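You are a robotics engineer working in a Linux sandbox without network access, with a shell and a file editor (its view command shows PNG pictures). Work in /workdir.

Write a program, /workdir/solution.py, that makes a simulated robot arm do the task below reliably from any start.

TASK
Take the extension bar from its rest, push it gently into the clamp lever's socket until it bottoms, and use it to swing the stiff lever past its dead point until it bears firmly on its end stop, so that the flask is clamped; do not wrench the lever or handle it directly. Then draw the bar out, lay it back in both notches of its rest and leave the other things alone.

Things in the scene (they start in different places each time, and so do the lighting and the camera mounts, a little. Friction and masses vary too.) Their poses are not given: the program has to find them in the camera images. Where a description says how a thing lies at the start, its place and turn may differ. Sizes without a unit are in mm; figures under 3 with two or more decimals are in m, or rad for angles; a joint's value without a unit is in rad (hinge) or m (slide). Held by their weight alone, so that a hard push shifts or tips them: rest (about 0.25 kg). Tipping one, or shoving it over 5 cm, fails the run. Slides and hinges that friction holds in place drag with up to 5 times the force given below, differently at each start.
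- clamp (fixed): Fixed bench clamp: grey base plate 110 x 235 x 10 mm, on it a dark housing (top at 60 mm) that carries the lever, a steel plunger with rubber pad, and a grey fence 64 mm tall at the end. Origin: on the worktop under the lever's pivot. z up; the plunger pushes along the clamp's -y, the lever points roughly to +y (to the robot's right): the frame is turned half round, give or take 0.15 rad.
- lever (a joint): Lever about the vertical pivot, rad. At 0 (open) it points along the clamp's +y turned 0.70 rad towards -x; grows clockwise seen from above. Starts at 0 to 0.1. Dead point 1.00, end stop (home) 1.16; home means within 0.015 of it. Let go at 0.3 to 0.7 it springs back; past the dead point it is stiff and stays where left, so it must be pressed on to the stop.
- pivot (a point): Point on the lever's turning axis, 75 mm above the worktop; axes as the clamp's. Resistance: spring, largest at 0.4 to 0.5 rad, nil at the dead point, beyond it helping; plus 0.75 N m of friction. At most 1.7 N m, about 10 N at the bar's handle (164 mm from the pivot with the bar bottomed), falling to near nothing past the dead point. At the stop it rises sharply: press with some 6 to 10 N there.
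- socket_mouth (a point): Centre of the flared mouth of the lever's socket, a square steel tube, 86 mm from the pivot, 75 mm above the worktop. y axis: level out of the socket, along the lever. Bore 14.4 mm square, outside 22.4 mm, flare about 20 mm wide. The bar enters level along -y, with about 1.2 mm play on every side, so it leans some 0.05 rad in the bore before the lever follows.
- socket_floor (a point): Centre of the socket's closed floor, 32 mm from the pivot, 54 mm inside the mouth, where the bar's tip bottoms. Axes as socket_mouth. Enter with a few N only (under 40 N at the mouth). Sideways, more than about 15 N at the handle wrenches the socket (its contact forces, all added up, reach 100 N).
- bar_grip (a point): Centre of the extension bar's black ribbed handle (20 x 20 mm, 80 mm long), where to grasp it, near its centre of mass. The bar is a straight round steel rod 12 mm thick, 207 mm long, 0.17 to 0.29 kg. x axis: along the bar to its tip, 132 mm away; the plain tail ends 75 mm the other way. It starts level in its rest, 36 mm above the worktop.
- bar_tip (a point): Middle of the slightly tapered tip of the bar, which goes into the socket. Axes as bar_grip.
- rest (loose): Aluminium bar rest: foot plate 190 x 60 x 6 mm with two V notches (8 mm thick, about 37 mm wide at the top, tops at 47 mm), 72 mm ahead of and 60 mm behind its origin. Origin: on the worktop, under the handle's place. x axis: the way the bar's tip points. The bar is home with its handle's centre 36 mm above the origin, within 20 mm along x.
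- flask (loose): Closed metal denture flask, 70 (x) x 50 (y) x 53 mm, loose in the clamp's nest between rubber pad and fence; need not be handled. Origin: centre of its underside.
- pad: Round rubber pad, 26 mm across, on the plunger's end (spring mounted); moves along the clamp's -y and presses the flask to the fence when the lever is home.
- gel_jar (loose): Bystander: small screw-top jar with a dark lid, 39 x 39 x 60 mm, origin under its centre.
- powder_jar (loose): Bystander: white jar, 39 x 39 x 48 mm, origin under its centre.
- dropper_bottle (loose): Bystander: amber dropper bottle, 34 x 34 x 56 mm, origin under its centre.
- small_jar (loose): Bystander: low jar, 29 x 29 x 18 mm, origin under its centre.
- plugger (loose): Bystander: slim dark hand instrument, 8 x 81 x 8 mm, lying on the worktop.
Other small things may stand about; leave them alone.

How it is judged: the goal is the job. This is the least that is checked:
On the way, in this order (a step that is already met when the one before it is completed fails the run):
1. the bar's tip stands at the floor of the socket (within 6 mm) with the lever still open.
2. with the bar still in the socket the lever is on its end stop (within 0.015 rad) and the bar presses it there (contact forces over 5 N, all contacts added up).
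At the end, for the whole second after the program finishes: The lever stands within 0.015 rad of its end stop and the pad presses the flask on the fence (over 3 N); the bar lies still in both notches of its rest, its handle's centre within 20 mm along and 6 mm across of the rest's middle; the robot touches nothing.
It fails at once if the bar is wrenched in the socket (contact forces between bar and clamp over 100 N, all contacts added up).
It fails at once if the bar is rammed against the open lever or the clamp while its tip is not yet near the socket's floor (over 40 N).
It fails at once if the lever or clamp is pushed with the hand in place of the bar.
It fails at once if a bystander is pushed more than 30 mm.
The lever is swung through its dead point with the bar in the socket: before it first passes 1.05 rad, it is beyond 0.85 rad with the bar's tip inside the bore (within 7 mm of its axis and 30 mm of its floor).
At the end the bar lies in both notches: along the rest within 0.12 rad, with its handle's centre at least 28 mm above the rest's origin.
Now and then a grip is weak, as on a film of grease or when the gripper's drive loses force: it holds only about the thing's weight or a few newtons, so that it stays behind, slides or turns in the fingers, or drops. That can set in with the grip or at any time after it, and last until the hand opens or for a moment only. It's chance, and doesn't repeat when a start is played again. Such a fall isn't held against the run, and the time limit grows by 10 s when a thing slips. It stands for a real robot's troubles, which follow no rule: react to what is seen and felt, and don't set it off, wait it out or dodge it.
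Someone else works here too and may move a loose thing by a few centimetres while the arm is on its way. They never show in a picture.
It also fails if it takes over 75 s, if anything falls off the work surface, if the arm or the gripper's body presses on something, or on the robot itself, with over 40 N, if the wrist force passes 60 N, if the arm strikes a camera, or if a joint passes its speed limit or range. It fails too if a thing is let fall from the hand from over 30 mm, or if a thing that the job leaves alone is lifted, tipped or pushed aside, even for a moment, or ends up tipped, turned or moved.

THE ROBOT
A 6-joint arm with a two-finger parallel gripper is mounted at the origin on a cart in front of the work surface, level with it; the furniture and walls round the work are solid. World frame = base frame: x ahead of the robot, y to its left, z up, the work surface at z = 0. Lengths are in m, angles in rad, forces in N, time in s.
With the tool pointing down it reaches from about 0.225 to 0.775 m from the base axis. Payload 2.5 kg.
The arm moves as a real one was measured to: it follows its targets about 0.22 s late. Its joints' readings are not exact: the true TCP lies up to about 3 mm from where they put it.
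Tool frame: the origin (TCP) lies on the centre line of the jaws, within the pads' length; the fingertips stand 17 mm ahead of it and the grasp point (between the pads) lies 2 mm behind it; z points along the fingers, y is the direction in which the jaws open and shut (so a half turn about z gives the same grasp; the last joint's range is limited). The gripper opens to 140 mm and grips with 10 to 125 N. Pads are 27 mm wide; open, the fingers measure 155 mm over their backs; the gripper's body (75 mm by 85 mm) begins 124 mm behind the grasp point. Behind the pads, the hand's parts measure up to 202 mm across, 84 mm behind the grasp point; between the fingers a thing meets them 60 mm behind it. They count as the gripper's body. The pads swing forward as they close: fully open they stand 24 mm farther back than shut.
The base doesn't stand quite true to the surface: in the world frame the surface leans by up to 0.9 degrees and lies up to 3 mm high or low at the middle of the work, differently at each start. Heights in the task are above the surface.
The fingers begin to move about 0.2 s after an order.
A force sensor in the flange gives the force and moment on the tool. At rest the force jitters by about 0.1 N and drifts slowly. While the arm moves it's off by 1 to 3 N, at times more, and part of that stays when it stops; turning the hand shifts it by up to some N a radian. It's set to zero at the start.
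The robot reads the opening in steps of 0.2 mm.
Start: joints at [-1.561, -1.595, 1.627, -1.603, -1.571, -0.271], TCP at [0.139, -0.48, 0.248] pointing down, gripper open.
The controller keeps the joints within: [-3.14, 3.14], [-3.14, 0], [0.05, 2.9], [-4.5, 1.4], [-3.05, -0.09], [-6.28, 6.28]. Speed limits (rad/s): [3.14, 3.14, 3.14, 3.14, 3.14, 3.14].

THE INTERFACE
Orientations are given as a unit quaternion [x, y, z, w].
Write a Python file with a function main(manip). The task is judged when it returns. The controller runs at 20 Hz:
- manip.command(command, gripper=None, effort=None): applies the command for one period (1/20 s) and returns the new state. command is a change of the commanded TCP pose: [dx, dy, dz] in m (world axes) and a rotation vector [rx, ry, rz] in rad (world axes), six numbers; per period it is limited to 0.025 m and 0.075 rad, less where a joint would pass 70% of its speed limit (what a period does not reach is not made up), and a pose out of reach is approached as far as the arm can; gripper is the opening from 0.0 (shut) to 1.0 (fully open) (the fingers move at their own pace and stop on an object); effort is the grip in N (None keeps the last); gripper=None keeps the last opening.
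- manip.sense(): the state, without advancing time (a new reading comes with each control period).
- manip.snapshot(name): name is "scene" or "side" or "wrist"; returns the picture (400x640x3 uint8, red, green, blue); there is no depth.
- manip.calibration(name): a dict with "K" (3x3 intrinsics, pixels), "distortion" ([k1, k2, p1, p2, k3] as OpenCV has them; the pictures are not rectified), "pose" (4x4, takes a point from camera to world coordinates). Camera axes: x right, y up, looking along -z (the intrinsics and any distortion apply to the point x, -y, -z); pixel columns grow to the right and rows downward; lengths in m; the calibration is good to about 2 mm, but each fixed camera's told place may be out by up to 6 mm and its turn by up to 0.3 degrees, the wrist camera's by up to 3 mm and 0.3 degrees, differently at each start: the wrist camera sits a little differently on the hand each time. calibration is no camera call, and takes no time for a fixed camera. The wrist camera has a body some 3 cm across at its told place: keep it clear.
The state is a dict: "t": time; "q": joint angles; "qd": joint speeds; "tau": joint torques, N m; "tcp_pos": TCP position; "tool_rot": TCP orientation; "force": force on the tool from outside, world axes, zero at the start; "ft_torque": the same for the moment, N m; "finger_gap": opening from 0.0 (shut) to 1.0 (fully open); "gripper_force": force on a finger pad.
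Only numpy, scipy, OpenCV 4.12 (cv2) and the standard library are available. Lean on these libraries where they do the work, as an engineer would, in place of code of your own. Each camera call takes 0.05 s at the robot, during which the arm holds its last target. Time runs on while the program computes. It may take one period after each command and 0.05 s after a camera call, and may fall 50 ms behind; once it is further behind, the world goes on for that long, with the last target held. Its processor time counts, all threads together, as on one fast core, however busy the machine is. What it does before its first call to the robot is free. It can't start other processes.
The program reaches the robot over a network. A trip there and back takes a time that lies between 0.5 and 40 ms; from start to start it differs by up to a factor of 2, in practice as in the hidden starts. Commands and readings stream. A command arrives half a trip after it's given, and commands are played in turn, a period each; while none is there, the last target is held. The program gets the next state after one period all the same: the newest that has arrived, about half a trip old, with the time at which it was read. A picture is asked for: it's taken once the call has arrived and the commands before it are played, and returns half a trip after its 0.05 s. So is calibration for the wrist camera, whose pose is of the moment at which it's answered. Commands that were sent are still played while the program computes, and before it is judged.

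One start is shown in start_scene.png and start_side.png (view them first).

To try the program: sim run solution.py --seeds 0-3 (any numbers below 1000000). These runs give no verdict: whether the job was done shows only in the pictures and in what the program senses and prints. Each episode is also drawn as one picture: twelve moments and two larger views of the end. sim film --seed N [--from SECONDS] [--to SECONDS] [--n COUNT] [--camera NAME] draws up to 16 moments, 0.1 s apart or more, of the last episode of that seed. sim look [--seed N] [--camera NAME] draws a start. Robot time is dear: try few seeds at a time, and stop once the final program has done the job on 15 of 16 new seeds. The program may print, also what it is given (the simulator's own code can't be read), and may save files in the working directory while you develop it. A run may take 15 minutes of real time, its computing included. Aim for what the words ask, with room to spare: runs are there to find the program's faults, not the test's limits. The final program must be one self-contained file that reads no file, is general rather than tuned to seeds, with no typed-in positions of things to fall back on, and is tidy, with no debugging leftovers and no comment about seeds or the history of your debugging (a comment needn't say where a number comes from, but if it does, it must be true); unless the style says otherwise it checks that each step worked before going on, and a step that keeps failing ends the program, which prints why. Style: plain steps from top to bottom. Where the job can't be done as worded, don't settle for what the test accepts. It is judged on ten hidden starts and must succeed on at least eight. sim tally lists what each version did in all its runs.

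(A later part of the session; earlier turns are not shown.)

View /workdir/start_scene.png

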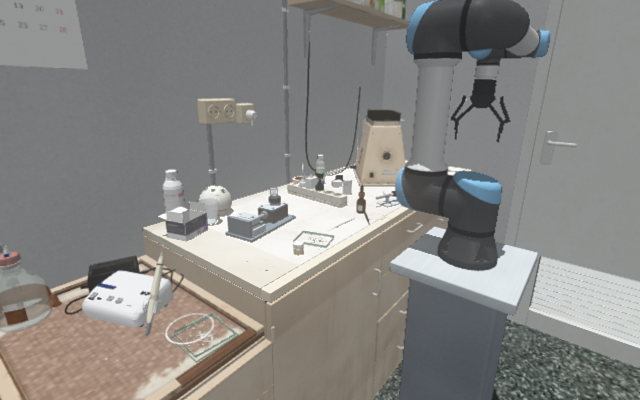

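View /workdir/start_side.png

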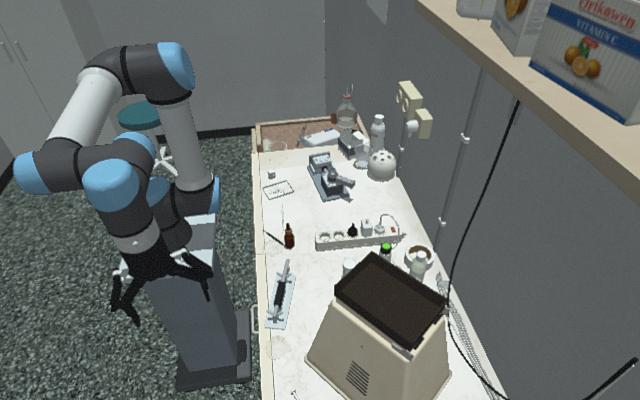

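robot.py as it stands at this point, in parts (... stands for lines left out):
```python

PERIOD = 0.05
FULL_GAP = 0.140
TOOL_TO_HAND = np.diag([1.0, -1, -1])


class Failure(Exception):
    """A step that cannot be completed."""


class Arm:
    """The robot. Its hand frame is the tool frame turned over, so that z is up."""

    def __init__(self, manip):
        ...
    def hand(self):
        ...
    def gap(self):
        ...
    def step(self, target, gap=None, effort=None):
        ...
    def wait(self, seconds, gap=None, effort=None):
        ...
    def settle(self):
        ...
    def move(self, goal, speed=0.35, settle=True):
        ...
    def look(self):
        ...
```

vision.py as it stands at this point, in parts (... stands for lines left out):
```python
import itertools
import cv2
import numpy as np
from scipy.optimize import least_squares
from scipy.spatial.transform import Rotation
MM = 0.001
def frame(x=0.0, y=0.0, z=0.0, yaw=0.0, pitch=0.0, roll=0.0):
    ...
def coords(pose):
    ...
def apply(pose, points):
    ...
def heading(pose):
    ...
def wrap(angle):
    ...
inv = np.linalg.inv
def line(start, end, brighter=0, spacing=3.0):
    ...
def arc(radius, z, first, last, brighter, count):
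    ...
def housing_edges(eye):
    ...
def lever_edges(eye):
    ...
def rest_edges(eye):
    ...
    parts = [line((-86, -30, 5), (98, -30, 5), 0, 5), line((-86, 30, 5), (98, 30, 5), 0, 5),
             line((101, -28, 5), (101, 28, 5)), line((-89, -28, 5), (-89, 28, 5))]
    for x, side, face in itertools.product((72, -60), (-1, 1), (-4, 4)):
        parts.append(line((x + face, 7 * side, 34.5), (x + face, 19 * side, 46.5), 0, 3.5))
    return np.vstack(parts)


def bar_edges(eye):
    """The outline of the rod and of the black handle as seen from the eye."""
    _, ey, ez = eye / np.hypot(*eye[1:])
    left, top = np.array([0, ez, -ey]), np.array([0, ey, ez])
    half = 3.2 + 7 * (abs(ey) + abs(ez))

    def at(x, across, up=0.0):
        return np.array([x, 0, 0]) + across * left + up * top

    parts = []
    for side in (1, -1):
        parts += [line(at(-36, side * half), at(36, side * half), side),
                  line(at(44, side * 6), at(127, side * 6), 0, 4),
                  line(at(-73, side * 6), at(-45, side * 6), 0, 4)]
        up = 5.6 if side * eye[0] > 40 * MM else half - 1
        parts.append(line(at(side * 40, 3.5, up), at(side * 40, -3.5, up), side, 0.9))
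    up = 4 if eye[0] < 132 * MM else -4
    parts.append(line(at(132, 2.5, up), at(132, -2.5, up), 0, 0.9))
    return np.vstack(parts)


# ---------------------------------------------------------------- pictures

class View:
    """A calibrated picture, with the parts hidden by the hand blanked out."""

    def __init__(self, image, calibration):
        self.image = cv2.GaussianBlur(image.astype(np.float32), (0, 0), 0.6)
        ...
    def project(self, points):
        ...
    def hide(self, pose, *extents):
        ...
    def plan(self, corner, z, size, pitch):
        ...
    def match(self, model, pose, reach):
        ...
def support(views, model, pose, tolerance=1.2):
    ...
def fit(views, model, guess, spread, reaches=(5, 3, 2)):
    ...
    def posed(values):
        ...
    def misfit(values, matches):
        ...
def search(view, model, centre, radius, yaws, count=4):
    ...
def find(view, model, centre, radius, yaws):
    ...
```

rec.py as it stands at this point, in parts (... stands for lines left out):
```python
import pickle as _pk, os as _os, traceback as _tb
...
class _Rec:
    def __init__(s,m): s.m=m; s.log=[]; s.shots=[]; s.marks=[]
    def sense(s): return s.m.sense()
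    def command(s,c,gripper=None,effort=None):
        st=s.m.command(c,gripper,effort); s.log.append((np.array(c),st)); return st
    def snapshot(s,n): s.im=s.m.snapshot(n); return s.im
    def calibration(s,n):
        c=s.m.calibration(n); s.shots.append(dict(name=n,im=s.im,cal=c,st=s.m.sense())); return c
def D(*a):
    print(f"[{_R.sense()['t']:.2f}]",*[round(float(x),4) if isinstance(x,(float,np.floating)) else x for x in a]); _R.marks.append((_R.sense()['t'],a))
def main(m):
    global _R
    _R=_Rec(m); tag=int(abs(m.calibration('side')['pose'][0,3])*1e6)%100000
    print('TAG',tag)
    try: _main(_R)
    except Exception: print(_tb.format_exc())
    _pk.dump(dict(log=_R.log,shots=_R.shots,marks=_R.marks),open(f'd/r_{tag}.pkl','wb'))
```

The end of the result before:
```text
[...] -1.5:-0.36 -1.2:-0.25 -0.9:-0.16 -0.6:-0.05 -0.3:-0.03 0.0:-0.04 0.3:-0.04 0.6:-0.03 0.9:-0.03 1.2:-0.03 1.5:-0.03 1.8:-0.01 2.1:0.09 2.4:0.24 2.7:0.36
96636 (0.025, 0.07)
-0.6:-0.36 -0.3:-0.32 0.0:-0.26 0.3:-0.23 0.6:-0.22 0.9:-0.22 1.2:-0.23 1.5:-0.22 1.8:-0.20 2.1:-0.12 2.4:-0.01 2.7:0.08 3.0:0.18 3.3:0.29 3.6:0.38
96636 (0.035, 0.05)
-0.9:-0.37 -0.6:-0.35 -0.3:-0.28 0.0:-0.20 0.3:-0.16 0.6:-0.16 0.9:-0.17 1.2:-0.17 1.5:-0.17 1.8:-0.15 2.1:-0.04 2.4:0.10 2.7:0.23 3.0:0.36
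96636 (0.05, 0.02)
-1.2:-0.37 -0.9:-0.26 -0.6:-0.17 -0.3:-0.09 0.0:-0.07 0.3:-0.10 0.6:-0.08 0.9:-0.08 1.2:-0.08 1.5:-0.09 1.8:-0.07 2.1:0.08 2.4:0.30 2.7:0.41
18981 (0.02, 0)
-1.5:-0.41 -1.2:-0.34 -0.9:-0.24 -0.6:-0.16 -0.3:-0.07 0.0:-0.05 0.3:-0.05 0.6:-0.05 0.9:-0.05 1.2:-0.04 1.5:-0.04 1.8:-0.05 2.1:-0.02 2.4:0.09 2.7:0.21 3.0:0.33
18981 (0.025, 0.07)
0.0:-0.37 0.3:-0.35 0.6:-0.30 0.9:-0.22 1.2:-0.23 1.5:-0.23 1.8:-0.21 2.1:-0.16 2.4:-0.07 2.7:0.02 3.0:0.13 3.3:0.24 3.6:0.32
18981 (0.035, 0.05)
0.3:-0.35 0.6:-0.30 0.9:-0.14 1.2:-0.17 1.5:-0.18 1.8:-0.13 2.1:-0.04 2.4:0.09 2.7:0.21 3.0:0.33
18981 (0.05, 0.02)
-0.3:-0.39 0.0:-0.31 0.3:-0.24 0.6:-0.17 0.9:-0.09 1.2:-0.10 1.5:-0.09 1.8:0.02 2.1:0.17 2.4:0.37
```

```bash
cd /workdir; cat > head.py <<'E'
"""Clamp a flask: swing the clamp's lever home with the extension bar, then put the bar back.

Things are found by fitting edge models to the wrist camera's pictures. In the socket the arm
yields to the wrist's force readings. main(), at the bottom, lists the steps.
"""
E
cat > robot.py <<'E'


# ---------------------------------------------------------------- the arm

PERIOD = 0.05
FULL_GAP, OPEN_GAP = 0.140, 0.044
GRIP_FORCE, LIGHT_GRIP_FORCE = 80.0, 10.0
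FLANGE = 0.300          # from the TCP up to the force sensor
WEIGHT_MOMENT = 2.65    # N m at the sensor per unit sine of tilt, from the weight of hand and bar
YAW_RANGE = (-2.2, 4.9)  # headings of the hand that keep the last joint inside its range


class Failure(Exception):
    """A step that cannot be completed."""


class Slip(Exception):
    """The hand no longer has the bar firmly where it took it."""


class Arm:
    """The robot. Its hand frame is the tool frame turned over: z up, the camera on the +x side."""

    def __init__(self, manip):
        self.manip = manip
        self.lens = manip.calibration("wrist")
        self.state = manip.sense()
        self.mount = inv(self.hand) @ self.lens["pose"]
        self.target = self.hand
        self.yaw = heading(self.target)
        self.zero = np.zeros(6)
        self.grip = None        # the bar's pose in the hand frame while it is held
        self.firm_gap = None    # the finger gap of the grip while that is trusted

    @property
    def hand(self):
        pose = frame(*self.state["tcp_pos"])
        pose[:3, :3] = Rotation.from_quat(self.state["tool_rot"]).as_matrix() @ np.diag([1, -1, -1])
        return pose

    @property
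    def gap(self):
        return self.state["finger_gap"] * FULL_GAP

    def step(self, target, gap=None, effort=None):
        turn = Rotation.from_matrix(target[:3, :3] @ self.target[:3, :3].T).as_rotvec()
        self.state = self.manip.command(np.r_[target[:3, 3] - self.target[:3, 3], turn],
                                        None if gap is None else gap / FULL_GAP, effort)
        self.yaw += wrap(heading(target) - heading(self.target))
        self.target = target

    def wait(self, seconds, gap=None, effort=None):
        for _ in range(round(seconds / PERIOD)):
            self.step(self.target, gap, effort)

    def settle(self):
        for _ in range(14):
            error = np.linalg.norm(self.hand[:3, 3] - self.target[:3, 3])
            if error < 0.5 * MM and np.abs(self.state["qd"]).max() < 0.008:
                return
            self.step(self.target)
        if error > 0.01:
            raise Failure(f"the arm cannot reach {self.target[:3, 3].round(3)}")

    def path(self, goal, speed):
        """The hand's poses, one for each period, of a straight move with soft ends."""
        start = coords(self.target)
        change = coords(goal) - start
        change[3] = wrap(change[3])
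        if not YAW_RANGE[0] < self.yaw + change[3] < YAW_RANGE[1]:
            change[3] -= np.sign(change[3]) * 2 * np.pi
        cruise = max(np.linalg.norm(change[:3]) / speed, np.linalg.norm(change[3:]) / 1.3)
        ramp = np.hanning(11 if speed > 0.16 else 7)[1:-1]
        rate = np.convolve(np.ones(int(cruise / PERIOD) + 1), ramp)
        return [frame(*(start + share * change)) for share in np.cumsum(rate) / rate.sum()]

    def move(self, goal, speed=0.35, settle=True):
        for pose in self.path(goal, speed):
            self.step(pose)
        if settle:
            self.settle()

    def feel_down(self, goal, speed, force, moment):
        """Move to goal, but stop on touching something. Returns whether goal was reached."""
        before = self.reading()
        for pose in self.path(goal, speed) + [goal] * 4:
            self.step(pose)
            change = self.reading() - before
            if change[2] > force or np.linalg.norm(change[3:5]) > moment:
                self.step(self.hand)
                return False
        return True

    def open(self):
        self.grip = self.firm_gap = None
        self.wait(0.3, OPEN_GAP, GRIP_FORCE)
        for _ in range(30):
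            if self.gap > OPEN_GAP - 3 * MM:
                return
            self.step(self.target)
        raise Failure("the fingers do not open")

    def close(self):
        self.wait(0.4, 0.0, GRIP_FORCE)
        for _ in range(16):
            if self.state["gripper_force"] > 0.9 * GRIP_FORCE:
                break
            self.step(self.target)
        self.wait(0.1)

    def reading(self):
        """Force and moment at the sensor in world axes, without the moment of the tilted weight."""
        weight = WEIGHT_MOMENT * np.cross(self.hand[:3, 2], [0, 0, 1])
        return np.r_[self.state["force"], self.state["ft_torque"] - weight]

    def tare(self, channels=slice(None)):
        readings = []
        for _ in range(3):
            self.step(self.target)
            readings.append(self.reading())
        self.zero[channels] = np.mean(readings, axis=0)[channels]

    def load(self, point):
        """What the socket does to the bar: force along, across and up, and twist about point.

        The level forces are worked out from the moments, which are far steadier than the forces.
        """
        level = frame(yaw=heading(self.hand))[:3, :3]
        force, moment = (self.reading() - self.zero).reshape(2, 3) @ level
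        reach = (point - apply(self.hand, [0, 0, FLANGE])) @ level
        along = (moment[1] + reach[0] * force[2]) / reach[2]
        across = -moment[0] / reach[2]
        return along, across, force[2], moment[2] - reach[0] * across + reach[1] * along

    def look(self):
        """A wrist picture. Its hand attribute is the hand's pose at the time."""
        image = self.manip.snapshot("wrist")
        self.state = self.manip.sense()
        view = View(image, dict(self.lens, pose=self.hand @ self.mount))
        view.hand = self.hand
        half = self.gap / 2 / MM
        for side in (1, -1):
            view.hide(view.hand, (-17, 17), (side * (half - 4), side * (half + 14)), (-20, 25))
            view.hide(view.hand, (-17, 17), (side * (half - 4), side * (half + 40)), (25, 50))
            view.hide(view.hand, (-22, 22), (side * 10, side * (half + 45)), (50, 110))
        return view
E
cat > job.py <<'E'


# ---------------------------------------------------------------- the things

TIP = 0.132                         # from the handle's centre to the bar's tip
PAD = np.array([0.012, 0, 0.006])   # the TCP in the bar's frame: high, so that the fingertips stay
                                    # above the bench's things, and forward, so that the tip shows
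HOME = frame(z=0.036)               # the bar in the rest's frame
FRONT_NOTCH, REAR_NOTCH = 0.072, -0.060
MOUTH, SOCKET_DEPTH = 0.086, 0.054
BORE_HEIGHT = 0.0757                # above the fitted lever model's origin
OPEN_HEADING, END_STOP = np.pi / 2 + 0.70, 1.16
STAND_OFF = -0.009                  # tip depth at which the bar is clear of the flare
HOLDS_ITSELF = 0.020                # tip depth from which the socket carries the bar alone
LOOK_HEIGHT, TRAVEL_HEIGHT = 0.28, 0.145


class Clamp:
    """What is known of the clamp, and of the bar's place in its socket."""

    def __init__(self, housing, lever):
        self.housing = housing
        self.lever = lever
        self.depth = None   # of the bar's tip, from the mouth; None while the bar is elsewhere
        self.tilt = 0.0
        self.shut = False

    @property
    def angle(self):
        return wrap(OPEN_HEADING - heading(inv(self.housing) @ self.lever))

    def bar(self, lean=0.0):
        """The bar's pose, tilted and leaning about the middle of the length that is in the bore."""
        middle = min(self.depth - 3.5 * MM, (self.depth + 4.5 * MM) / 2)
        return (self.lever @ frame(MOUTH - middle, 0, BORE_HEIGHT, np.pi + lean, self.tilt)
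                @ frame(self.depth - middle - TIP))

    def hide_in(self, view):
        view.hide(self.lever, (-30, 94), (-14, 14), (64, 90))
        return view


def play(depth):
    """The angle through which the bar can tilt or lean in the bore, either way."""
    return min(2.4 * MM / max(depth - 11.5 * MM, MM), 0.24)


def dead_band(value, band):
    return value - np.clip(value, -band, band)


def level(pose):
    return frame(*coords(pose)[:4])


def raised(pose, height):
    """The level pose at the given height above or below pose."""
    return frame(*pose[:2, 3], height, heading(pose))


# ---------------------------------------------------------------- finding things

def search_bench(arm, model, height, spots, yaws, name):
    """Look down from one spot (x, y, hand's heading) after another until the thing is seen."""
    for x, y, yaw in spots:
        arm.move(frame(x, y, LOOK_HEIGHT, yaw))
        view = arm.look()
        pose, score = find(view, model, (*view.eye[:2], height), 0.17, yaws)
        D('search', name, coords(pose), score)
        if score > 0.72:
            return pose
    raise Failure(f"the {name} is nowhere to be seen")


def survey_clamp(arm):
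    """Find the clamp, then measure it from both sides of the lever."""
    housing = search_bench(arm, housing_edges, 0.0, [(0.54, y, np.pi / 2) for y in (0.11, 0.0, 0.22)],
                           np.pi + np.arange(-0.9, 0.9, 0.06), "clamp")
    for _ in range(2):
        views = []
        for side in (-0.072, 0.038):
            arm.move(housing @ frame(yaw=OPEN_HEADING - 0.05) @ frame(0.117, side, 0.125, np.pi))
            views.append(arm.look())
        housing, _ = fit(views, housing_edges, housing, (0.005, 0.005, 0.01, 0.05, 0, 0))
        lever, score = max((fit(views, lever_edges, housing @ frame(yaw=OPEN_HEADING - angle),
                                (0.002, 0.002, 0.003, 0.05, 0, 0)) for angle in (0.0, 0.05, 0.1)),
                           key=lambda item: item[1])
        D('lever', coords(lever), score, Clamp(housing, lever).angle)
        if score > 0.65:
            return Clamp(housing, lever)
    raise Failure("the lever cannot be made out")


def sight_lever(view, clamp, turns=(0.0,)):
    """Bring the lever's pose up to date from a picture taken over the bar in its socket."""
    guess = max((clamp.lever @ frame(yaw=turn) for turn in turns),
                key=lambda pose: support([view], lever_edges, pose, 2))
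    lever, score = fit([view], lever_edges, guess, (0.002, 0.003, 0, 0.03, 0, 0), (7, 4, 2))
    D('sight lever', coords(inv(clamp.lever) @ lever), score, Clamp(clamp.housing, lever).angle)
    if score < 0.45:
        raise Failure("the lever cannot be made out")
    clamp.lever = lever


def find_rest(arm, rest, height):
    """Hover over the rest with the bar, and follow it if it has been moved."""
    aside = 0.0
    for _ in range(5):
        carry(arm, rest @ frame(0, aside, height))
        view = arm.look()
        view.hide(view.hand @ arm.grip, (-80, 134), (-8, 8), (-6, 6))
        seen, score = max(find(view, rest_edges, rest[:3, 3], 0.07, heading(rest) + np.arange(-0.6, 0.6, 0.04)),
                          fit([view], rest_edges, rest, (0.005, 0.005, 0.003, 0.05, 0, 0)),
                          key=lambda item: item[1])
        D('rest', coords(inv(rest) @ seen), score)
        if score < 0.6:
            aside = 0.05 if aside <= 0 else -0.03
            continue
        moved = np.linalg.norm(seen[:2, 3] - rest[:2, 3])
        rest, _ = fit([view], rest_edges, raised(seen, rest[2, 3]), (0.005, 0.005, 0, 0.05, 0, 0))
        if moved < 0.012:
            return rest
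        aside = 0.0
    raise Failure("the rest cannot be made out")


# ---------------------------------------------------------------- holding the bar

def locate_in_hand(view, grip, pitches):
    """The bar's pose in the hand, allowing that it has slid or turned between the pads."""
    pivot = frame(z=-PAD[2])
    guesses = [view.hand @ pivot @ frame(pitch=pitch) @ frame(slide) @ inv(pivot) @ grip
               for pitch in pitches for slide in np.arange(-0.024, 0.041, 0.004)]
    guesses.sort(key=lambda pose: -support([view], bar_edges, pose, 1.5))
    spread = (0.003, 0.0005, 0.001, 0.003, 0.05, 0) if len(pitches) > 1 else (0.003, 0, 0, 0, 0, 0)
    pose, score = max((fit([view], bar_edges, guess, spread, (4, 2)) for guess in guesses[:3]),
                      key=lambda item: item[1])
    return inv(view.hand) @ pose, score


def feel_grip(arm):
    if arm.firm_gap is not None and (abs(arm.gap - arm.firm_gap) > 2.5 * MM
                                     or arm.state["gripper_force"] < 0.4 * GRIP_FORCE):
        raise Slip(f"the grip gave way (gap {arm.gap / MM:.0f} mm, {arm.state['gripper_force']:.0f} N)")


def in_place(view, grip, model):
    """Whether the picture shows this part of the bar where the grip should have it."""
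    offsets = view.match(model, view.hand @ grip, 4)[2]
    return len(offsets) == 0 or np.mean(np.abs(offsets) < 2.5) > 0.5


def check_grip(arm, clamp=None):
    """Raise Slip if the bar has moved in the hand. Pass clamp while the tip is in its socket."""
    feel_grip(arm)
    if arm.firm_gap is None:
        return
    view = arm.look()
    if not in_place(view, arm.grip, handle_front_edge):
        raise Slip("the bar slid in the fingers")
    if clamp is None and not in_place(view, arm.grip, tip_edge):
        # The tip may merely be lost against its background: see if another pose fits better.
        grip, score = locate_in_hand(view, arm.grip, np.arange(-0.12, 0.31, 0.06))
        D('tip off', coords(grip), score, support([view], bar_edges, view.hand @ arm.grip))
        if (np.linalg.norm(apply(grip, [TIP, 0, 0]) - apply(arm.grip, [TIP, 0, 0])) > 4 * MM
                and score > support([view], bar_edges, view.hand @ arm.grip) + 0.03):
            raise Slip("the bar turned in the fingers")


def carry(arm, goal, speed=0.25, settle=True):
    """Move the hand with the bar in it, minding the grip."""
    for count, pose in enumerate(arm.path(goal, speed), 1):
        arm.step(pose)
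        feel_grip(arm)
        if arm.gap < 8 * MM:
            raise Slip("the bar fell")
        if count % 14 == 0:
            check_grip(arm)
    if settle:
        arm.settle()
        check_grip(arm)


def close_on(arm, bar, clamp=None):
    """Close the fingers and note where the bar then lies in the hand."""
    arm.close()
    view = arm.look()
    bar, score = fit([clamp.hide_in(view) if clamp else view], bar_edges, bar, (0.003, 0.003, 0, 0.01, 0, 0))
    arm.grip, arm.firm_gap = inv(view.hand) @ bar, arm.gap
    D('grip', coords(arm.grip), score, arm.gap, arm.state['gripper_force'])
    if not 12 * MM < arm.gap < 26 * MM:
        raise Slip("the fingers missed the handle")
    feel_grip(arm)


def pick_up(arm, bar):
    """Measure the bar from two places and take it. Returns the pose in which it lay."""
    for _ in range(4):
        views = []
        for aside in (0.07, 0.0):
            arm.move(raised(bar, max(bar[2, 3], 0.04) + 0.07) @ frame(0, aside))
            views.append(arm.look())
        seen, score = fit(views, bar_edges, bar, (0.005, 0.005, 0.02, 0.05, 0.1, 0), (8, 5, 3, 2))
        D('bar', coords(seen), score)
        if score < 0.7 or not in_place(views[1], inv(views[1].hand) @ seen, handle_front_edge):
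            seen, score = find(views[1], bar_edges, bar[:3, 3], 0.08, heading(bar) + np.arange(-0.7, 0.7, 0.04))
            D('bar again', coords(seen), score)
            bar = seen if score > 0.6 else find_fallen_bar(arm, bar)
            continue
        lies_level = abs(coords(seen)[4]) < 0.06
        bar, _ = fit(views, bar_edges, level(seen) if lies_level else seen, (0.003, 0.003, 0.005, 0.02, 0, 0), (2,))
        grasp = bar @ frame(*PAD) @ frame(z=0.003 if bar[2, 3] < 0.022 else 0)
        arm.move(grasp @ frame(z=0.034), 0.15)
        seen, score = fit([arm.look()], bar_edges, bar, (0.003, 0.003, 0, 0.02, 0, 0))
        D('bar near', coords(inv(bar) @ seen), score)
        if score < 0.6 or np.linalg.norm(seen[:3, 3] - bar[:3, 3]) > 2.5 * MM:
            continue
        if not arm.feel_down(grasp, 0.05, 6.0, 0.4):
            D('touched')
            arm.move(frame(z=0.003) @ arm.target, 0.05)
            if arm.target[2, 3] - grasp[2, 3] > 0.007:
                arm.move(frame(z=0.05) @ arm.target, 0.15, settle=False)
                continue
        return bar
    raise Failure("the hand cannot get at the bar's handle")


def find_fallen_bar(arm, near):
    """Search the bench all round the pose near for the bar, however it lies."""
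    arm.move(raised(arm.target, max(arm.target[2, 3], TRAVEL_HEIGHT)), settle=False)
    x, y = np.clip(near[0, 3], 0.36, 0.62), max(near[1, 3] - 0.07, -0.34)
    spots = [(x, y, np.pi / 2), (x, y + 0.13, np.pi / 2), (min(x, 0.5), max(y - 0.13, -0.36), np.pi / 2),
             (0.40, -0.25, 0.0), (0.42, 0.05, 0.0), (0.60, -0.05, 0.0)]
    return search_bench(arm, bar_edges, 0.02, spots, np.arange(0, 2 * np.pi, 0.06), "bar")


def lay_down(arm, rest):
    """Lower the bar into the rest's notches and let go. Returns the rest's pose."""
    hang = coords(arm.grip)[4]
    rest = find_rest(arm, rest, TRAVEL_HEIGHT + 0.1 * abs(np.sin(hang)))
    if arm.firm_gap is None:
        arm.grip, score = locate_in_hand(arm.look(), arm.grip, np.arange(-0.6, 1.3, 0.1))
        D('in hand', coords(arm.grip), score)
        hang = coords(arm.grip)[4]
    # Ease a bar that hangs in the fingers level: grip lightly and roll it over the notch below it.
    pivot = frame(z=-PAD[2])
    grip = pivot @ frame(pitch=-hang) @ inv(pivot) @ arm.grip
    pad = -grip[0, 3]
    span = (FRONT_NOTCH if hang > 0 else REAR_NOTCH) - pad

    def rolled(angle):
        reach = span if angle <= 0 else max(span, TIP - pad - 0.022 / np.sin(angle))
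        return rest @ HOME @ frame(span - reach * np.cos(angle), 0, reach * np.sin(angle)) @ inv(grip)

    for _ in range(3):
        arm.move(frame(z=0.025) @ rolled(hang), 0.15)
        view = arm.look()
        view.hide(view.hand @ arm.grip, (-80, 134), (-8, 8), (-6, 6))
        seen, score = fit([view], rest_edges, rest, (0.003, 0.003, 0, 0.02, 0, 0))
        D('rest near', coords(inv(rest) @ seen), score)
        if score > 0.5 and np.linalg.norm(seen[:3, 3] - rest[:3, 3]) < 3 * MM:
            break
        rest = find_rest(arm, rest, TRAVEL_HEIGHT + 0.1 * abs(np.sin(hang)))
    if abs(hang) > 0.04:
        arm.wait(0.3, 0.0, LIGHT_GRIP_FORCE)
        for angle in np.linspace(hang, 0, int(abs(hang) / 0.25) + 1, endpoint=False):
            arm.move(rolled(angle), 0.05, settle=False)
    ok = arm.feel_down(rolled(0.0), 0.03, 9.0, 1.2)
    D('laid', ok, arm.reading())
    arm.open()
    arm.move(raised(arm.target, rest[2, 3] + 0.105), 0.15)
    return rest


def lies_home(arm, rest):
    """Whether the bar, seen from above, lies in both notches in the middle of the rest."""
    view = arm.look()
    rest, _ = fit([view], rest_edges, rest, (0.003, 0.003, 0, 0.02, 0, 0))
    bar, score = find(view, bar_edges, (rest @ HOME)[:3, 3], 0.03, heading(rest) + np.arange(-0.2, 0.21, 0.04))
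    offset = coords(inv(rest @ HOME) @ bar)
    D('home', offset, score)
    return score > 0.65 and np.all(np.abs(offset[:4]) < (0.012, 0.004, 0.007, 0.05))


# ---------------------------------------------------------------- in the socket

def slide_bar(arm, clamp, goal, lean=0.0):
    """Slide the bar along the bore to the depth goal. Returns False if it is held up on the way.

    The tail is kept as high as the bore allows, to pass over whatever stands behind the socket,
    and the hand yields sideways and in height. lean (-1 to 1) swings the tail aside as well.
    """
    way = np.sign(goal - clamp.depth)
    stalled = 0
    for count in range(1, 400):
        along, across, up, _ = arm.load(apply(clamp.lever, [MOUTH, 0, BORE_HEIGHT]))
        resistance = -way * along
        stalled = stalled + 1 if resistance > 3.5 else 0
        near_floor = way > 0 and clamp.depth > SOCKET_DEPTH - 4 * MM
        if count % 5 == 0: D('slide', clamp.depth, clamp.tilt, np.array([along, across, up]), clamp.lever[2, 3])
        if stalled > (2 if near_floor else 24):
            return False
        if way * (goal - clamp.depth) <= 0:
            return True
        speed = 0.025 if way < 0 else 0.005 if near_floor else 0.013 if clamp.depth < 0.022 else 0.018
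        lag = play(clamp.depth) - 0.022 - clamp.tilt
        if lag < 0.03:
            clamp.depth += way * speed * PERIOD * np.clip(1.1 - resistance / 5, -0.2, 1)
        clamp.tilt += np.clip(play(clamp.depth) - 0.022 - clamp.tilt, -0.03, 0.02)
        give = 0.35 * MM * PERIOD * np.array([-dead_band(across, 0.5), dead_band(up, 1.5)])
        clamp.lever = clamp.lever @ frame(0, *give)
        arm.step(clamp.bar(lean * (play(clamp.depth) - play(SOCKET_DEPTH))) @ inv(arm.grip))
        if clamp.depth > HOLDS_ITSELF + 0.008:
            feel_grip(arm)
            if count % 8 == 0:
                check_grip(arm, clamp)
    return False


def approach_socket(arm, clamp, lean):
    """Bring the tip down in front of the mouth. Returns False if the tail lands on something."""
    clamp.depth, clamp.tilt = STAND_OFF, play(STAND_OFF) - 0.022
    ready = clamp.bar(lean * (play(STAND_OFF) - play(SOCKET_DEPTH))) @ inv(arm.grip)
    clamp.depth = None
    if arm.target[2, 3] < TRAVEL_HEIGHT - 0.01:
        carry(arm, frame(z=0.03) @ arm.target, 0.1)
        carry(arm, frame(z=max(TRAVEL_HEIGHT - arm.target[2, 3], 0)) @ arm.target, 0.2, settle=False)
    carry(arm, frame(z=0.055) @ ready, settle=False)
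    carry(arm, frame(z=0.026) @ ready, 0.1)
    if not arm.feel_down(ready, 0.03, 6.0, 0.2):
        D('tail landed', arm.target[2, 3] - ready[2, 3])
        return False
    check_grip(arm)
    arm.tare()
    clamp.depth = STAND_OFF
    return True


def insert_bar(arm, clamp):
    """Push the bar into the socket until its tip is felt to bottom."""
    for lean in (0, 1, -1):
        if clamp.depth is None and not approach_socket(arm, clamp, lean):
            continue
        if slide_bar(arm, clamp, SOCKET_DEPTH + 0.006, lean):
            raise Slip("the tip met no floor")
        check_grip(arm, clamp)
        D('bottom', clamp.depth)
        if clamp.depth > SOCKET_DEPTH - 3 * MM:
            clamp.depth -= 1.5 * MM
            arm.move(clamp.bar() @ inv(arm.grip), 0.01, settle=False)
            return
        draw_out(arm, clamp, lean)
    raise Failure("the bar does not go into the socket")


def swing_lever(arm, clamp):
    """Swing the lever over its dead point and press it on the end stop."""
    lean, rate, least = 0.0, 0.0, np.inf
    for count in range(1, 400):
        along, _, up, torque = arm.load(apply(clamp.lever, [0, 0, BORE_HEIGHT]))
        # Leaning the bar so that the push acts just outside the mouth spares the socket.
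        _, across, _, twist = arm.load(apply(clamp.lever, [MOUTH + 0.022, 0, BORE_HEIGHT]))
        if count % 5 == 0: D('swing', clamp.angle, lean, np.array([along, across, up, torque, twist]), clamp.depth, arm.gap)
        if abs(across) > 36 or clamp.angle > END_STOP + 0.15:
            raise Failure("the lever does not swing as it should")
        rate = min(rate + 0.025, np.clip(2.5 * (END_STOP - 0.02 - clamp.angle), 0.04, 0.25),
                   0.25 * np.clip(1.5 - abs(twist) / 0.5, 0.1, 1))
        if clamp.angle > END_STOP - 0.05:
            least = min(least, torque)
            shortfall = max(1.45, least + 0.6) - torque
            if shortfall < 0.15:
                break
            rate = min(rate, 0.04 * shortfall)
        lean += 0.06 * PERIOD * dead_band(twist, 0.05)
        clamp.depth += 0.35 * MM * PERIOD * dead_band(along, 2.0)
        clamp.lever = clamp.lever @ frame(z=0.35 * MM * PERIOD * dead_band(up, 1.5), yaw=-rate * PERIOD)
        arm.step(clamp.bar(lean) @ inv(arm.grip))
        feel_grip(arm)
        if count % 20 == 0:
            check_grip(arm, clamp)
    else:
        raise Failure("the lever never bore on its end stop")
    arm.wait(0.3)
    D('pressed', clamp.angle, arm.load(apply(clamp.lever, [0, 0, BORE_HEIGHT]))[3])
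    unload(arm, clamp)
    if abs(clamp.angle - END_STOP) > 0.035:
        raise Failure(f"the lever stands at {clamp.angle:.3f} rad, not on its end stop")
    clamp.shut = True


def unload(arm, clamp):
    """Line the bar up with the socket as the camera sees it, so that it no longer presses."""
    for _ in range(2):
        sight_lever(arm.look(), clamp, np.arange(-0.03, 0.3, 0.015))
        clamp.depth = MOUTH - apply(inv(clamp.lever) @ arm.hand @ arm.grip, [TIP, 0, 0])[0]
        arm.move(clamp.bar() @ inv(arm.grip), 0.03)
    D('unloaded', clamp.depth, np.array(arm.load(apply(clamp.lever, [0, 0, BORE_HEIGHT]))))
    arm.tare([0, 1, 3, 4, 5])


def draw_out(arm, clamp, lean=0.0):
    """Draw the bar out of the socket and lift it clear."""
    if not slide_bar(arm, clamp, STAND_OFF, lean):
        raise Slip("the bar sticks in the socket")
    arm.settle()
    check_grip(arm, clamp)
    clamp.depth = None
    carry(arm, frame(z=0.055) @ arm.target, 0.15, settle=False)


def regrip_in_socket(arm, clamp):
    """Let the socket carry the bar while the hand opens and takes it anew."""
    arm.firm_gap = None
    sight_lever(arm.look(), clamp, np.arange(-0.06, 0.4, 0.015))
    clamp.tilt = 0.008 - play(clamp.depth)
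    arm.move(clamp.bar() @ inv(arm.grip), 0.03, settle=False)
    arm.open()
    for _ in range(2):
        view = arm.look()
        sight_lever(view, clamp, np.arange(-0.1, 0.3, 0.015))
        clamp.hide_in(view)

        def drooping(depth, lean):
            clamp.depth, clamp.tilt = depth, -play(depth)
            return clamp.bar(lean)

        depth, lean = max(itertools.product(np.arange(0.014, 0.057, 0.001), (-0.04, -0.02, 0, 0.02, 0.04)),
                          key=lambda place: support([view], handle_edges, drooping(*place), 1.5))
        bar = drooping(depth, lean)
        D('regrip', depth, lean, support([view], handle_edges, bar, 1.5))
        grasp = bar @ frame(*PAD)
        far = np.linalg.norm(grasp[:3, 3] - arm.target[:3, 3]) > 0.01
        arm.move(grasp, 0.06)
        if not far:
            break
    close_on(arm, bar, clamp)


# ---------------------------------------------------------------- the job

def recover(arm, clamp, rest):
    """After a slip: regrip in the socket, or get the bar out of the hand and say where it lies."""
    arm.firm_gap = None
    arm.wait(0.3)
    if clamp.depth is not None:
        if arm.gap > 8 * MM:
            grip, _ = locate_in_hand(clamp.hide_in(arm.look()), arm.grip, [0.0])
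            D('slid', coords(inv(arm.grip) @ grip))
            clamp.depth += (inv(arm.grip) @ grip)[0, 3]
            arm.grip = grip
        if clamp.depth > HOLDS_ITSELF:
            return regrip_in_socket(arm, clamp)
        arm.move(arm.target @ frame(STAND_OFF - clamp.depth), 0.03)
        clamp.depth = None
    if arm.gap > 8 * MM:
        arm.grip, score = locate_in_hand(arm.look(), arm.grip, np.arange(-0.6, 1.3, 0.1))
        D('in hand', coords(arm.grip), score)


def main(manip):
    arm = Arm(manip)
    try:
        arm.step(arm.target, OPEN_GAP)
        bar = search_bench(arm, bar_edges, HOME[2, 3], [(0.345, y, 0.0) for y in (-0.31, -0.15)],
                           np.pi / 2 + np.arange(-0.9, 0.9, 0.05), "bar")
        clamp = survey_clamp(arm)
        arm.move(raised(arm.target, 0.17), settle=False)
        arm.move(raised(bar, 0.17) @ frame(0.05, 0.07), settle=False)
        bar = pick_up(arm, bar)
        rest = bar @ inv(HOME)
        close_on(arm, bar)
        insert_bar(arm, clamp)
        swing_lever(arm, clamp)
        draw_out(arm, clamp)
        rest = lay_down(arm, rest)
        D(lies_home(arm, rest))
    except Failure as why:
        print("Stopped:", why)
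    except Slip as why:
        D('SLIP', why)
        for _ in range(6):
            arm.wait(0.2); arm.look(); D(arm.gap, arm.state['gripper_force'])
E
python3 - <<'E'
s=open('vision.py').read()
a=s.index('def bar_edges');b=s.index('# ---------------------------------------------------------------- pictures')
s=s[:a]+'''def outline(eye, start, end, brighter=0, spacing=3.0):
    """Edge samples between two points of the bar, each given as (x, to the eye's left, towards it)."""
    _, y, z = eye / np.hypot(*eye[1:])
    axes = np.array([[1, 0, 0], [0, z, -y], [0, y, z]])
    return line(start @ axes, end @ axes, brighter, spacing)


def handle_end(eye, end):
    """Where the black handle gives way to the rod: on the rod, or at the handle's top edge."""
    up = 5.6 if end * eye[0] > 40 * MM else 9.2
    return outline(eye, (40 * end, 3.5, up), (40 * end, -3.5, up), end, 0.9)


def handle_front_edge(eye):
    return handle_end(eye, 1)


def tip_edge(eye):
    up = 4 if eye[0] < 132 * MM else -4
    return outline(eye, (132, 2.5, up), (132, -2.5, up), 0, 0.9)


def handle_edges(eye):
    half = 3.2 + 7 * np.abs(eye[1:]).sum() / np.hypot(*eye[1:])
    return np.vstack([outline(eye, (-36, side * half, 0), (36, side * half, 0), side) for side in (1, -1)]
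                     + [handle_end(eye, 1), handle_end(eye, -1)])


def bar_edges(eye):
    rod = [outline(eye, (first, y, 0), (last, y, 0), 0, 4)
           for first, last in ((44, 127), (-73, -45)) for y in (6, -6)]
    return np.vstack(rod + [handle_edges(eye), tip_edge(eye)])


'''+s[b:]
open('vision.py','w').write(s)
s=open('rec.py').read()
s=s.replace("s.im=s.m.snapshot(n); return s.im","im=s.m.snapshot(n); s.shots.append(dict(name=n,im=im,st=s.m.sense())); return im")
s=s.replace("c=s.m.calibration(n); s.shots.append(dict(name=n,im=s.im,cal=c,st=s.m.sense())); return c","c=s.m.calibration(n); s.cal=(c,s.m.sense()); return c")
s=s.replace("marks=_R.marks)","marks=_R.marks,cal=_R.cal)").replace("_R.marks.append((_R.sense()['t'],a))","_R.marks.append((_R.sense()['t'],[str(x) if isinstance(x,Exception) else x for x in a]))")
open('rec.py','w').write(s)
E
mkdir -p d/old; mv d/r_*.pkl d/old
cat head.py vision.py robot.py job.py rec.py > x4.py; sim run x4.py --seeds 7; sim run x4.py --seeds 2
```

```text
seed 7: ran (52.68 s, 0.82 s of it while the program computed)
  peaks (forces smoothed over 0.04 s; joint_speed as a share of its limit): {'wrist_N': 17.4, 'joint_speed': 0.33}
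  printed:
    TAG 78565
    [2.22] search bar [ 0.3708 -0.4013  0.0325  1.4366  0.      0.    ] 0.8254
    [4.67] search clamp [0.5676 0.1397 0.0064 2.8054 0.     0.    ] 1.0
    [7.62] lever [ 0.5673  0.1387  0.0058 -1.2691  0.      0.    ] 0.9265 0.0615
    [12.32] bar [ 0.3714 -0.4037  0.0329  1.4341 -0.024   0.    ] 0.8768
    [13.38] bar near [-0.0001  0.0001  0.     -0.0002  0.      0.    ] 0.9135
    [15.03] grip [-0.0122  0.0007 -0.0063  0.0008 -0.0005  0.0005] 0.8732 0.0161 79.8509
    [21.90] slide -0.0064 0.218 [-0.1139 -0.036   0.2497] 0.0058
    [22.15] slide -0.0032 0.218 [ 0.0513 -0.0073 -0.7679] 0.0058
    [22.40] slide 0.0001 0.218 [-0.0288  0.0016 -0.1162] 0.0058
    [22.65] slide 0.0033 0.218 [ 0.0273 -0.0485 -0.2857] 0.0058
    [22.90] slide 0.0066 0.218 [-0.0778  0.0293  0.0845] 0.0058
    [23.15] slide 0.0098 0.218 [-0.2714 -0.0465 -0.4776] 0.0058
    [23.40] slide 0.013 0.218 [-1.2517 -0.03   -2.1482] 0.0058
    [23.65] slide 0.0155 0.218 [-2.0909 -0.0475 -2.5752] 0.0057
    [23.90] slide 0.0176 0.218 [-2.3955 -0.0567 -3.4942] 0.0056
    [24.15] slide 0.0195 0.218 [-2.6765 -0.0524 -3.1042] 0.0054
    [24.40] slide 0.0213 0.218 [-2.8349 -0.0558 -3.4485] 0.0053
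    [24.65] slide 0.0233 0.1815 [-3.2492  0.0598 -2.3922] 0.0051
    [24.90] slide 0.0255 0.1488 [-2.455  -0.0028 -2.2529] 0.0051
    [25.15] slide 0.0285 0.1191 [-1.8459 -0.0428 -1.615 ] 0.005
    [25.46] slide 0.0319 0.0954 [-1.5066  0.0332 -1.2918] 0.005
    [25.71] slide 0.0356 0.0777 [-1.3355 -0.0243 -1.2498] 0.005
    [26.01] slide 0.0395 0.0637 [-0.9917 -0.0139 -1.7185] 0.005
    [26.31] slide 0.0436 0.0527 [-0.7482 -0.0099 -1.2027] 0.005
    [26.56] slide 0.0479 0.0439 [-0.5817 -0.0731 -1.1667] 0.005
    [26.87] slide 0.0511 0.0386 [-0.3536 -0.0883 -0.8593] 0.005
    [27.17] slide 0.0523 0.0368 [-0.2822 -0.0685 -0.2969] 0.005
    [27.42] slide 0.0536 0.035 [-0.2079 -0.0348 -0.6748] 0.005
    [27.72] slide 0.0548 0.0334 [-1.3729  0.0052 -0.5577] 0.005
    [27.97] slide 0.0553 0.0327 [-6.2272  0.3074 -0.4353] 0.005
    [28.02] bottom 0.0553
    [28.57] swing 0.074 0.0 [-1.3559 -0.2297 -0.1689  0.0537  0.0273] 0.0538 0.0161
    [28.82] swing 0.1177 0.0 [-0.6175 -1.3978 -0.8072  0.1579  0.0035] 0.0538 0.0161
    [29.07] swing 0.1793 -0.0014 [  0.1701 -15.2136  -4.8274   1.4515  -0.1993] 0.0538 0.0161
    [29.32] swing 0.2418 -0.0032 [  0.3984 -15.8778  -4.1048   1.605   -0.1149] 0.0538 0.0161
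    [29.62] swing 0.3043 -0.0037 [  0.9928 -16.55    -3.3242   1.767   -0.0209] 0.0538 0.0161
    [29.88] swing 0.3668 -0.0037 [  1.7093 -17.1303  -3.7108   1.8871   0.0397] 0.0538 0.0161
    [30.12] swing 0.4293 -0.0034 [  2.0678 -17.6064  -3.1485   2.0131   0.1175] 0.0538 0.0161
    [30.38] swing 0.4918 -0.002 [  2.613  -17.9287  -3.2253   2.0932   0.1658] 0.0538 0.0161
    [30.68] swing 0.5543 -0.0001 [  2.721  -18.0143  -2.2334   2.1379   0.2032] 0.0538 0.0161
    [30.93] swing 0.6168 0.0023 [  2.6368 -18.0525  -2.027    2.1464   0.2094] 0.0539 0.0161
    [31.18] swing 0.6793 0.0047 [  2.2611 -17.9229  -1.2441   2.1198   0.1974] 0.0539 0.0161
    [31.43] swing 0.7418 0.0071 [  2.5859 -17.5775  -1.1502   2.0892   0.207 ] 0.054 0.0161
    [31.73] swing 0.8043 0.0092 [  2.7786 -17.0338  -1.1324   2.0236   0.2003] 0.0541 0.0161
    [31.98] swing 0.8668 0.0113 [  2.2007 -16.3136  -1.0279   1.9218   0.1751] 0.0541 0.0161
    [32.23] swing 0.9293 0.0129 [  1.5382 -15.3336  -0.3034   1.7688   0.1258] 0.0541 0.0161
    [32.48] swing 0.9918 0.0138 [  0.9713 -14.1394   0.3737   1.6081   0.0921] 0.0541 0.0161
    [32.78] swing 1.0541 0.0139 [  0.5817 -12.768    1.0554   1.4096   0.0396] 0.0541 0.0161
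    [33.03] swing 1.0959 0.0139 [  0.213  -11.342    1.433    1.2037  -0.0158] 0.0541 0.0161
    [33.28] swing 1.1129 0.0139 [  0.0458 -10.3184   2.0362   1.0571  -0.0543] 0.0541 0.0161
    [33.53] swing 1.1189 0.0137 [ 0.3646 -9.9467  1.5658  1.0097 -0.0623] 0.0541 0.0161
    [33.83] swing 1.1248 0.0135 [ 0.1718 -9.7319  2.071   0.9896 -0.0594] 0.0541 0.0161
    [34.08] swing 1.1308 0.0133 [ 0.2337 -9.5746  1.9437  0.9668 -0.0652] 0.0541 0.0161
    [34.33] swing 1.1368 0.0131 [ 0.4309 -9.4246  1.56    0.9463 -0.0695] 0.0541 0.0161
    [34.58] swing 1.1428 0.0128 [ 0.4549 -9.2406  1.494   0.9199 -0.0761] 0.0541 0.0161
    [34.89] swing 1.1488 0.0126 [ 0.4296 -9.026   1.4112  0.9    -0.0729] 0.0541 0.0161
    [35.14] swing 1.1547 0.0123 [ 0.4028 -8.8825  1.4636  0.891  -0.0664] 0.0541 0.0161
    [35.39] swing 1.1607 0.012 [ 0.2255 -8.6722  1.7883  0.8654 -0.0694] 0.0541 0.0161
    [35.64] swing 1.1667 0.0117 [ 0.1507 -8.5381  1.9217  0.8554 -0.065 ] 0.0541 0.0161
    [35.94] swing 1.1728 0.0114 [ 0.4476 -8.3384  1.3067  0.8234 -0.0754] 0.0541 0.0161
    [36.19] swing 1.1792 0.011 [ 0.352  -8.1046  1.5426  0.7996 -0.0739] 0.0541 0.0161
    [36.44] swing 1.1858 0.0106 [ 0.2386 -7.9272  1.7639  0.7839 -0.0705] 0.0541 0.0161
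    [36.69] swing 1.1926 0.0102 [ 0.3106 -7.7193  1.5912  0.7534 -0.0785] 0.0541 0.0161
    [36.99] swing 1.1996 0.0099 [ 0.2651 -7.4833  1.6285  0.7317 -0.0749] 0.0541 0.0161
    [37.24] swing 1.207 0.0094 [ 0.2782 -7.317   1.6231  0.7107 -0.0779] 0.0541 0.0161
    [37.49] swing 1.2145 0.009 [ 0.3466 -7.0253  1.5302  0.68   -0.077 ] 0.0541 0.0161
    [37.74] swing 1.2223 0.0085 [ 0.4511 -6.8448  1.216   0.6575 -0.0802] 0.0541 0.0161
    [38.05] swing 1.2303 0.0081 [ 0.3874 -6.5993  1.3075  0.6421 -0.0691] 0.0541 0.0161
    [38.30] swing 1.2384 0.0078 [ 0.2873 -7.5157  1.5772  0.7731 -0.037 ] 0.0541 0.0161
    [38.55] swing 1.2437 0.0078 [  0.8288 -10.0099   0.7157   1.1512   0.0717] 0.0541 0.0161
    [39.00] pressed 1.2451 1.4443
    [39.05] sight lever [-0.0001 -0.0028  0.      0.0859  0.      0.    ] 0.8788 1.1593
    [40.10] sight lever [0.0002 0.0005 0.     0.0013 0.     0.    ] 0.9077 1.158
    [40.45] unloaded 0.0539 [ 0.1844  0.0663 -0.1122  0.0232]
    [40.80] slide 0.0489 0.0421 [ 0.1767  0.0215 -0.6711] 0.0041
    [41.11] slide 0.0427 0.055 [-0.054  -0.0104 -0.0225] 0.0041
    [41.36] slide 0.0364 0.0743 [ 0.1444  0.0115 -0.5738] 0.0041
    [41.66] slide 0.0302 0.1065 [ 0.2062 -0.0242 -0.5557] 0.0041
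    [41.91] slide 0.0239 0.1711 [ 0.3537 -0.042  -0.8458] 0.0041
    [42.16] slide 0.0179 0.218 [ 1.2846 -0.0278 -1.027 ] 0.0041
    [42.41] slide 0.012 0.218 [ 0.2111  0.0138 -0.6925] 0.0041
    [42.66] slide 0.0058 0.218 [ 0.2119 -0.0131 -0.814 ] 0.0041
    [42.91] slide -0.0005 0.218 [ 0.2012 -0.0045 -0.7799] 0.0041
    [43.16] slide -0.0067 0.218 [0.0868 0.0297 0.1338] 0.0041
    [47.12] rest [-0.0002 -0.0002 -0.0094  0.0237  0.      0.    ] 0.9437
    [48.42] rest near [ 0.0008  0.0012  0.     -0.0172  0.      0.    ] 0.6104
    [49.67] laid True [-6.6065 -0.6513  3.6837  0.1606  0.255  -0.0174]
    [51.33] home [-0.002  -0.     -0.0036 -0.0097  0.      0.    ] 0.9091
    [51.33] True
seed 7 drawn, picture: /workdir/pics/film_32_7.png
1 run
seed 2: ran (51.67 s, 0.75 s of it while the program computed)
  peaks (forces smoothed over 0.04 s; joint_speed as a share of its limit): {'wrist_N': 16.0, 'joint_speed': 0.47}
  printed:
    TAG 3546
    [2.21] search bar [ 0.3961 -0.2854  0.0335  1.537   0.      0.    ] 0.8413
    [4.62] search clamp [0.5868 0.09   0.0042 2.6433 0.     0.    ] 1.0
    [7.60] lever [ 0.587   0.0881  0.0017 -1.394   0.      0.    ] 0.9714 0.0285
    [11.96] bar [ 0.4    -0.2876  0.0333  1.5348 -0.0092  0.    ] 0.925
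    [13.07] bar near [0.     0.     0.     0.0005 0.     0.    ] 0.7788
    [14.72] grip [-0.012  -0.0007 -0.0063 -0.0024 -0.0006  0.0004] 0.6857 0.0161 79.7769
    [20.89] slide -0.0064 0.218 [-0.0485 -0.0106 -0.0132] 0.0017
    [21.14] slide -0.0032 0.218 [-0.0001 -0.0196 -0.2224] 0.0017
    [21.39] slide 0.0001 0.218 [ 0.049   0.0031 -0.3251] 0.0017
    [21.64] slide 0.0033 0.218 [-0.0067 -0.0269  0.0308] 0.0017
    [21.89] slide 0.0066 0.218 [-0.044   0.0111  0.2009] 0.0017
    [22.14] slide 0.0098 0.218 [-0.0308 -0.027   0.124 ] 0.0017
    [22.39] slide 0.0131 0.218 [-0.1583  0.012   0.0387] 0.0017
    [22.64] slide 0.0163 0.218 [-0.7907 -0.0113 -0.6296] 0.0017
    [22.89] slide 0.0192 0.218 [-1.3869 -0.0227 -1.2227] 0.0017
    [23.14] slide 0.0218 0.2119 [-2.0082 -0.0465 -1.246 ] 0.0017
    [23.39] slide 0.0244 0.1647 [-2.6957 -0.051  -1.9913] 0.0017
    [23.64] slide 0.0271 0.1323 [-2.0709 -0.012  -2.0195] 0.0017
    [23.94] slide 0.0302 0.1064 [-1.8049 -0.0368 -1.4902] 0.0017
    [24.19] slide 0.0336 0.0868 [-1.7357  0.007  -1.3232] 0.0017
    [24.50] slide 0.037 0.072 [-1.5532 -0.0058 -1.4898] 0.0017
    [24.75] slide 0.0406 0.0605 [-1.4302 -0.0671 -1.579 ] 0.0017
    [25.05] slide 0.0443 0.0512 [-1.2336 -0.0171 -1.91  ] 0.0017
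    [25.36] slide 0.0482 0.0434 [-1.0332  0.0028 -1.7038] 0.0016
    [25.61] slide 0.051 0.0388 [-1.0269 -0.0379 -0.7302] 0.0016
    [25.91] slide 0.0521 0.0371 [-0.9106 -0.0025 -0.9583] 0.0016
    [26.21] slide 0.0533 0.0354 [-0.9314 -0.0251 -0.3913] 0.0016
    [26.46] slide 0.0544 0.0339 [-0.772   0.0008 -1.0809] 0.0016
    [26.77] slide 0.0553 0.0328 [-5.3495  0.2641 -0.7183] 0.0016
    [26.82] bottom 0.0553
    [27.37] swing 0.041 0.0 [-0.7125 -0.4765 -0.6616  0.0343 -0.0183] 0.0538 0.0161
    [27.62] swing 0.0848 0.0 [-0.429  -2.2079 -1.2447  0.1809 -0.0604] 0.0538 0.0161
    [27.87] swing 0.1455 -0.002 [ -0.1954 -13.8348  -4.6012   1.2336  -0.2673] 0.0538 0.0161
    [28.12] swing 0.2074 -0.0047 [ -0.5363 -14.416   -4.0217   1.3999  -0.165 ] 0.0538 0.0161
    [28.43] swing 0.2699 -0.0056 [ -0.8325 -14.9284  -3.255    1.574   -0.0457] 0.0538 0.0161
    [28.68] swing 0.3324 -0.0056 [ -1.3528 -15.3086  -2.5322   1.7003   0.0374] 0.0538 0.0161
    [28.93] swing 0.3949 -0.0052 [ -1.5513 -15.6695  -2.7817   1.827    0.1236] 0.0538 0.0161
    [29.18] swing 0.4574 -0.0036 [ -2.4601 -16.0282  -1.6512   1.9431   0.1979] 0.0538 0.0161
    [29.48] swing 0.5199 -0.0011 [ -3.0689 -16.2228  -1.0042   2.0136   0.2461] 0.0537 0.0161
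    [29.73] swing 0.5814 0.002 [ -3.5823 -16.3027  -0.5187   2.0519   0.2722] 0.0536 0.0161
    [29.98] swing 0.6418 0.0053 [ -3.3724 -16.3397  -0.3912   2.0427   0.2597] 0.0535 0.0161
    [30.23] swing 0.7029 0.0085 [ -3.3557 -16.2929  -0.65     2.0316   0.2523] 0.0534 0.0161
    [30.53] swing 0.7653 0.0113 [ -3.407  -16.0782  -0.6296   1.987    0.2308] 0.0533 0.0161
    [30.78] swing 0.8278 0.0141 [ -4.2807 -15.6451   0.1828   1.9383   0.2222] 0.0531 0.0161
    [31.03] swing 0.8903 0.0164 [ -4.5679 -14.9297   0.5102   1.823    0.1815] 0.0529 0.0161
    [31.28] swing 0.9528 0.0181 [ -4.8762 -14.1176   1.3223   1.6873   0.1318] 0.0527 0.0161
    [31.58] swing 1.0153 0.0188 [ -4.8204 -12.9765   2.1634   1.5075   0.0782] 0.0524 0.0161
    [31.83] swing 1.0732 0.0189 [ -4.6998 -11.7442   2.0117   1.3115   0.0154] 0.0521 0.0161
    [32.08] swing 1.1057 0.0189 [ -3.7265 -10.5505   1.6284   1.1273  -0.0287] 0.0519 0.0161
    [32.33] swing 1.1148 0.0188 [ -2.7736 -10.0021   2.1109   1.0203  -0.0674] 0.0518 0.0161
    [32.64] swing 1.1208 0.0185 [-1.8246 -9.7282  1.6415  0.9703 -0.0844] 0.0518 0.0161
    [32.89] swing 1.1268 0.0181 [-1.8827 -9.5918  1.7532  0.9685 -0.0716] 0.0518 0.0161
    [33.14] swing 1.1328 0.0178 [-1.8413 -9.3995  1.4421  0.9429 -0.0763] 0.0518 0.0161
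    [33.39] swing 1.1388 0.0173 [-2.0655 -9.1838  1.7054  0.9236 -0.0728] 0.0518 0.0161
    [33.69] swing 1.1447 0.017 [-2.2531 -9.0112  1.842   0.9009 -0.0771] 0.0518 0.0161
    [33.94] swing 1.1507 0.0166 [-2.0137 -8.7988  1.3377  0.8707 -0.0839] 0.0517 0.0161
    [34.19] swing 1.1567 0.0162 [-2.0373 -8.6098  1.3802  0.8514 -0.0829] 0.0517 0.0161
    [34.44] swing 1.1627 0.0158 [-2.1673 -8.4167  1.4977  0.8385 -0.0751] 0.0517 0.0161
    [34.74] swing 1.169 0.0154 [-2.0882 -8.1996  1.2478  0.8057 -0.0843] 0.0517 0.0161
    [34.99] swing 1.1755 0.0149 [-2.463  -8.0417  1.9577  0.7888 -0.0848] 0.0517 0.0161
    [35.24] swing 1.1822 0.0143 [-2.3626 -7.8462  1.7404  0.7749 -0.0774] 0.0517 0.0161
    [35.49] swing 1.1891 0.0138 [-2.2732 -7.6415  1.7941  0.7434 -0.0865] 0.0516 0.0161
    [35.80] swing 1.1963 0.0133 [-2.1642 -7.4587  1.644   0.7302 -0.0796] 0.0516 0.0161
    [36.05] swing 1.2036 0.0129 [-2.2013 -7.2058  1.6313  0.6954 -0.0871] 0.0516 0.0161
    [36.30] swing 1.2112 0.0123 [-2.1383 -7.0315  1.4723  0.6682 -0.0954] 0.0516 0.0161
    [36.55] swing 1.2191 0.0116 [-2.3588 -6.7917  1.8525  0.6525 -0.0856] 0.0516 0.0161
    [36.85] swing 1.2273 0.011 [-2.2131 -6.5278  1.6804  0.6201 -0.089 ] 0.0515 0.0161
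    [37.10] swing 1.2357 0.0104 [-2.2988 -6.2907  1.9127  0.5952 -0.0884] 0.0515 0.0161
    [37.35] swing 1.2443 0.0099 [-2.3741 -6.0723  2.0313  0.5669 -0.0932] 0.0515 0.0161
    [37.60] swing 1.2518 0.0096 [-2.0471 -8.6583  1.4809  0.9637  0.0252] 0.0515 0.0161
    [37.91] swing 1.2546 0.0104 [ -1.7964 -10.9749   1.2244   1.334    0.1463] 0.0515 0.0161
    [38.21] pressed 1.2546 1.4165
    [38.26] sight lever [ 0.0018 -0.0028  0.      0.0855  0.      0.    ] 0.8769 1.169
    [39.32] sight lever [ 0.0003 -0.0002  0.      0.0162  0.      0.    ] 0.8154 1.1528
    [39.97] unloaded 0.053 [-0.0168 -0.0588 -0.1482 -0.0394]
    [40.32] slide 0.048 0.0437 [ 0.0903  0.0159 -0.2468] 0.0013
    [40.62] slide 0.0418 0.0573 [-0.155  -0.0009  0.4442] 0.0013
    [40.87] slide 0.0355 0.0779 [-0.0088 -0.0129 -0.008 ] 0.0013
    [41.17] slide 0.0293 0.1131 [ 0.1273  0.0467 -0.3468] 0.0013
    [41.42] slide 0.023 0.1859 [ 0.4265  0.0391 -1.4328] 0.0013
    [41.67] slide 0.0174 0.218 [ 1.4569 -0.0095 -1.4048] 0.0013
    [41.92] slide 0.0115 0.218 [ 0.1598  0.0069 -0.5086] 0.0013
    [42.17] slide 0.0053 0.218 [ 0.0358  0.0038 -0.0845] 0.0013
    [42.42] slide -0.001 0.218 [0.0163 0.0053 0.0141] 0.0013
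    [42.67] slide -0.0072 0.218 [-0.0042 -0.0111  0.2718] 0.0013
    [46.09] rest [-0.0019 -0.0014  0.0076 -0.0036  0.      0.    ] 0.9853
    [47.39] rest near [ 0.001   0.0004  0.     -0.0126  0.      0.    ] 0.8701
    [48.64] laid True [-4.1732  2.4671  2.0912 -0.0423  0.1241 -0.0495]
    [50.29] home [-0.0008 -0.      0.0005 -0.0024  0.      0.    ] 0.8611
    [50.29] True
seed 2 drawn, picture: /workdir/pics/film_33_2.png
1 run
```

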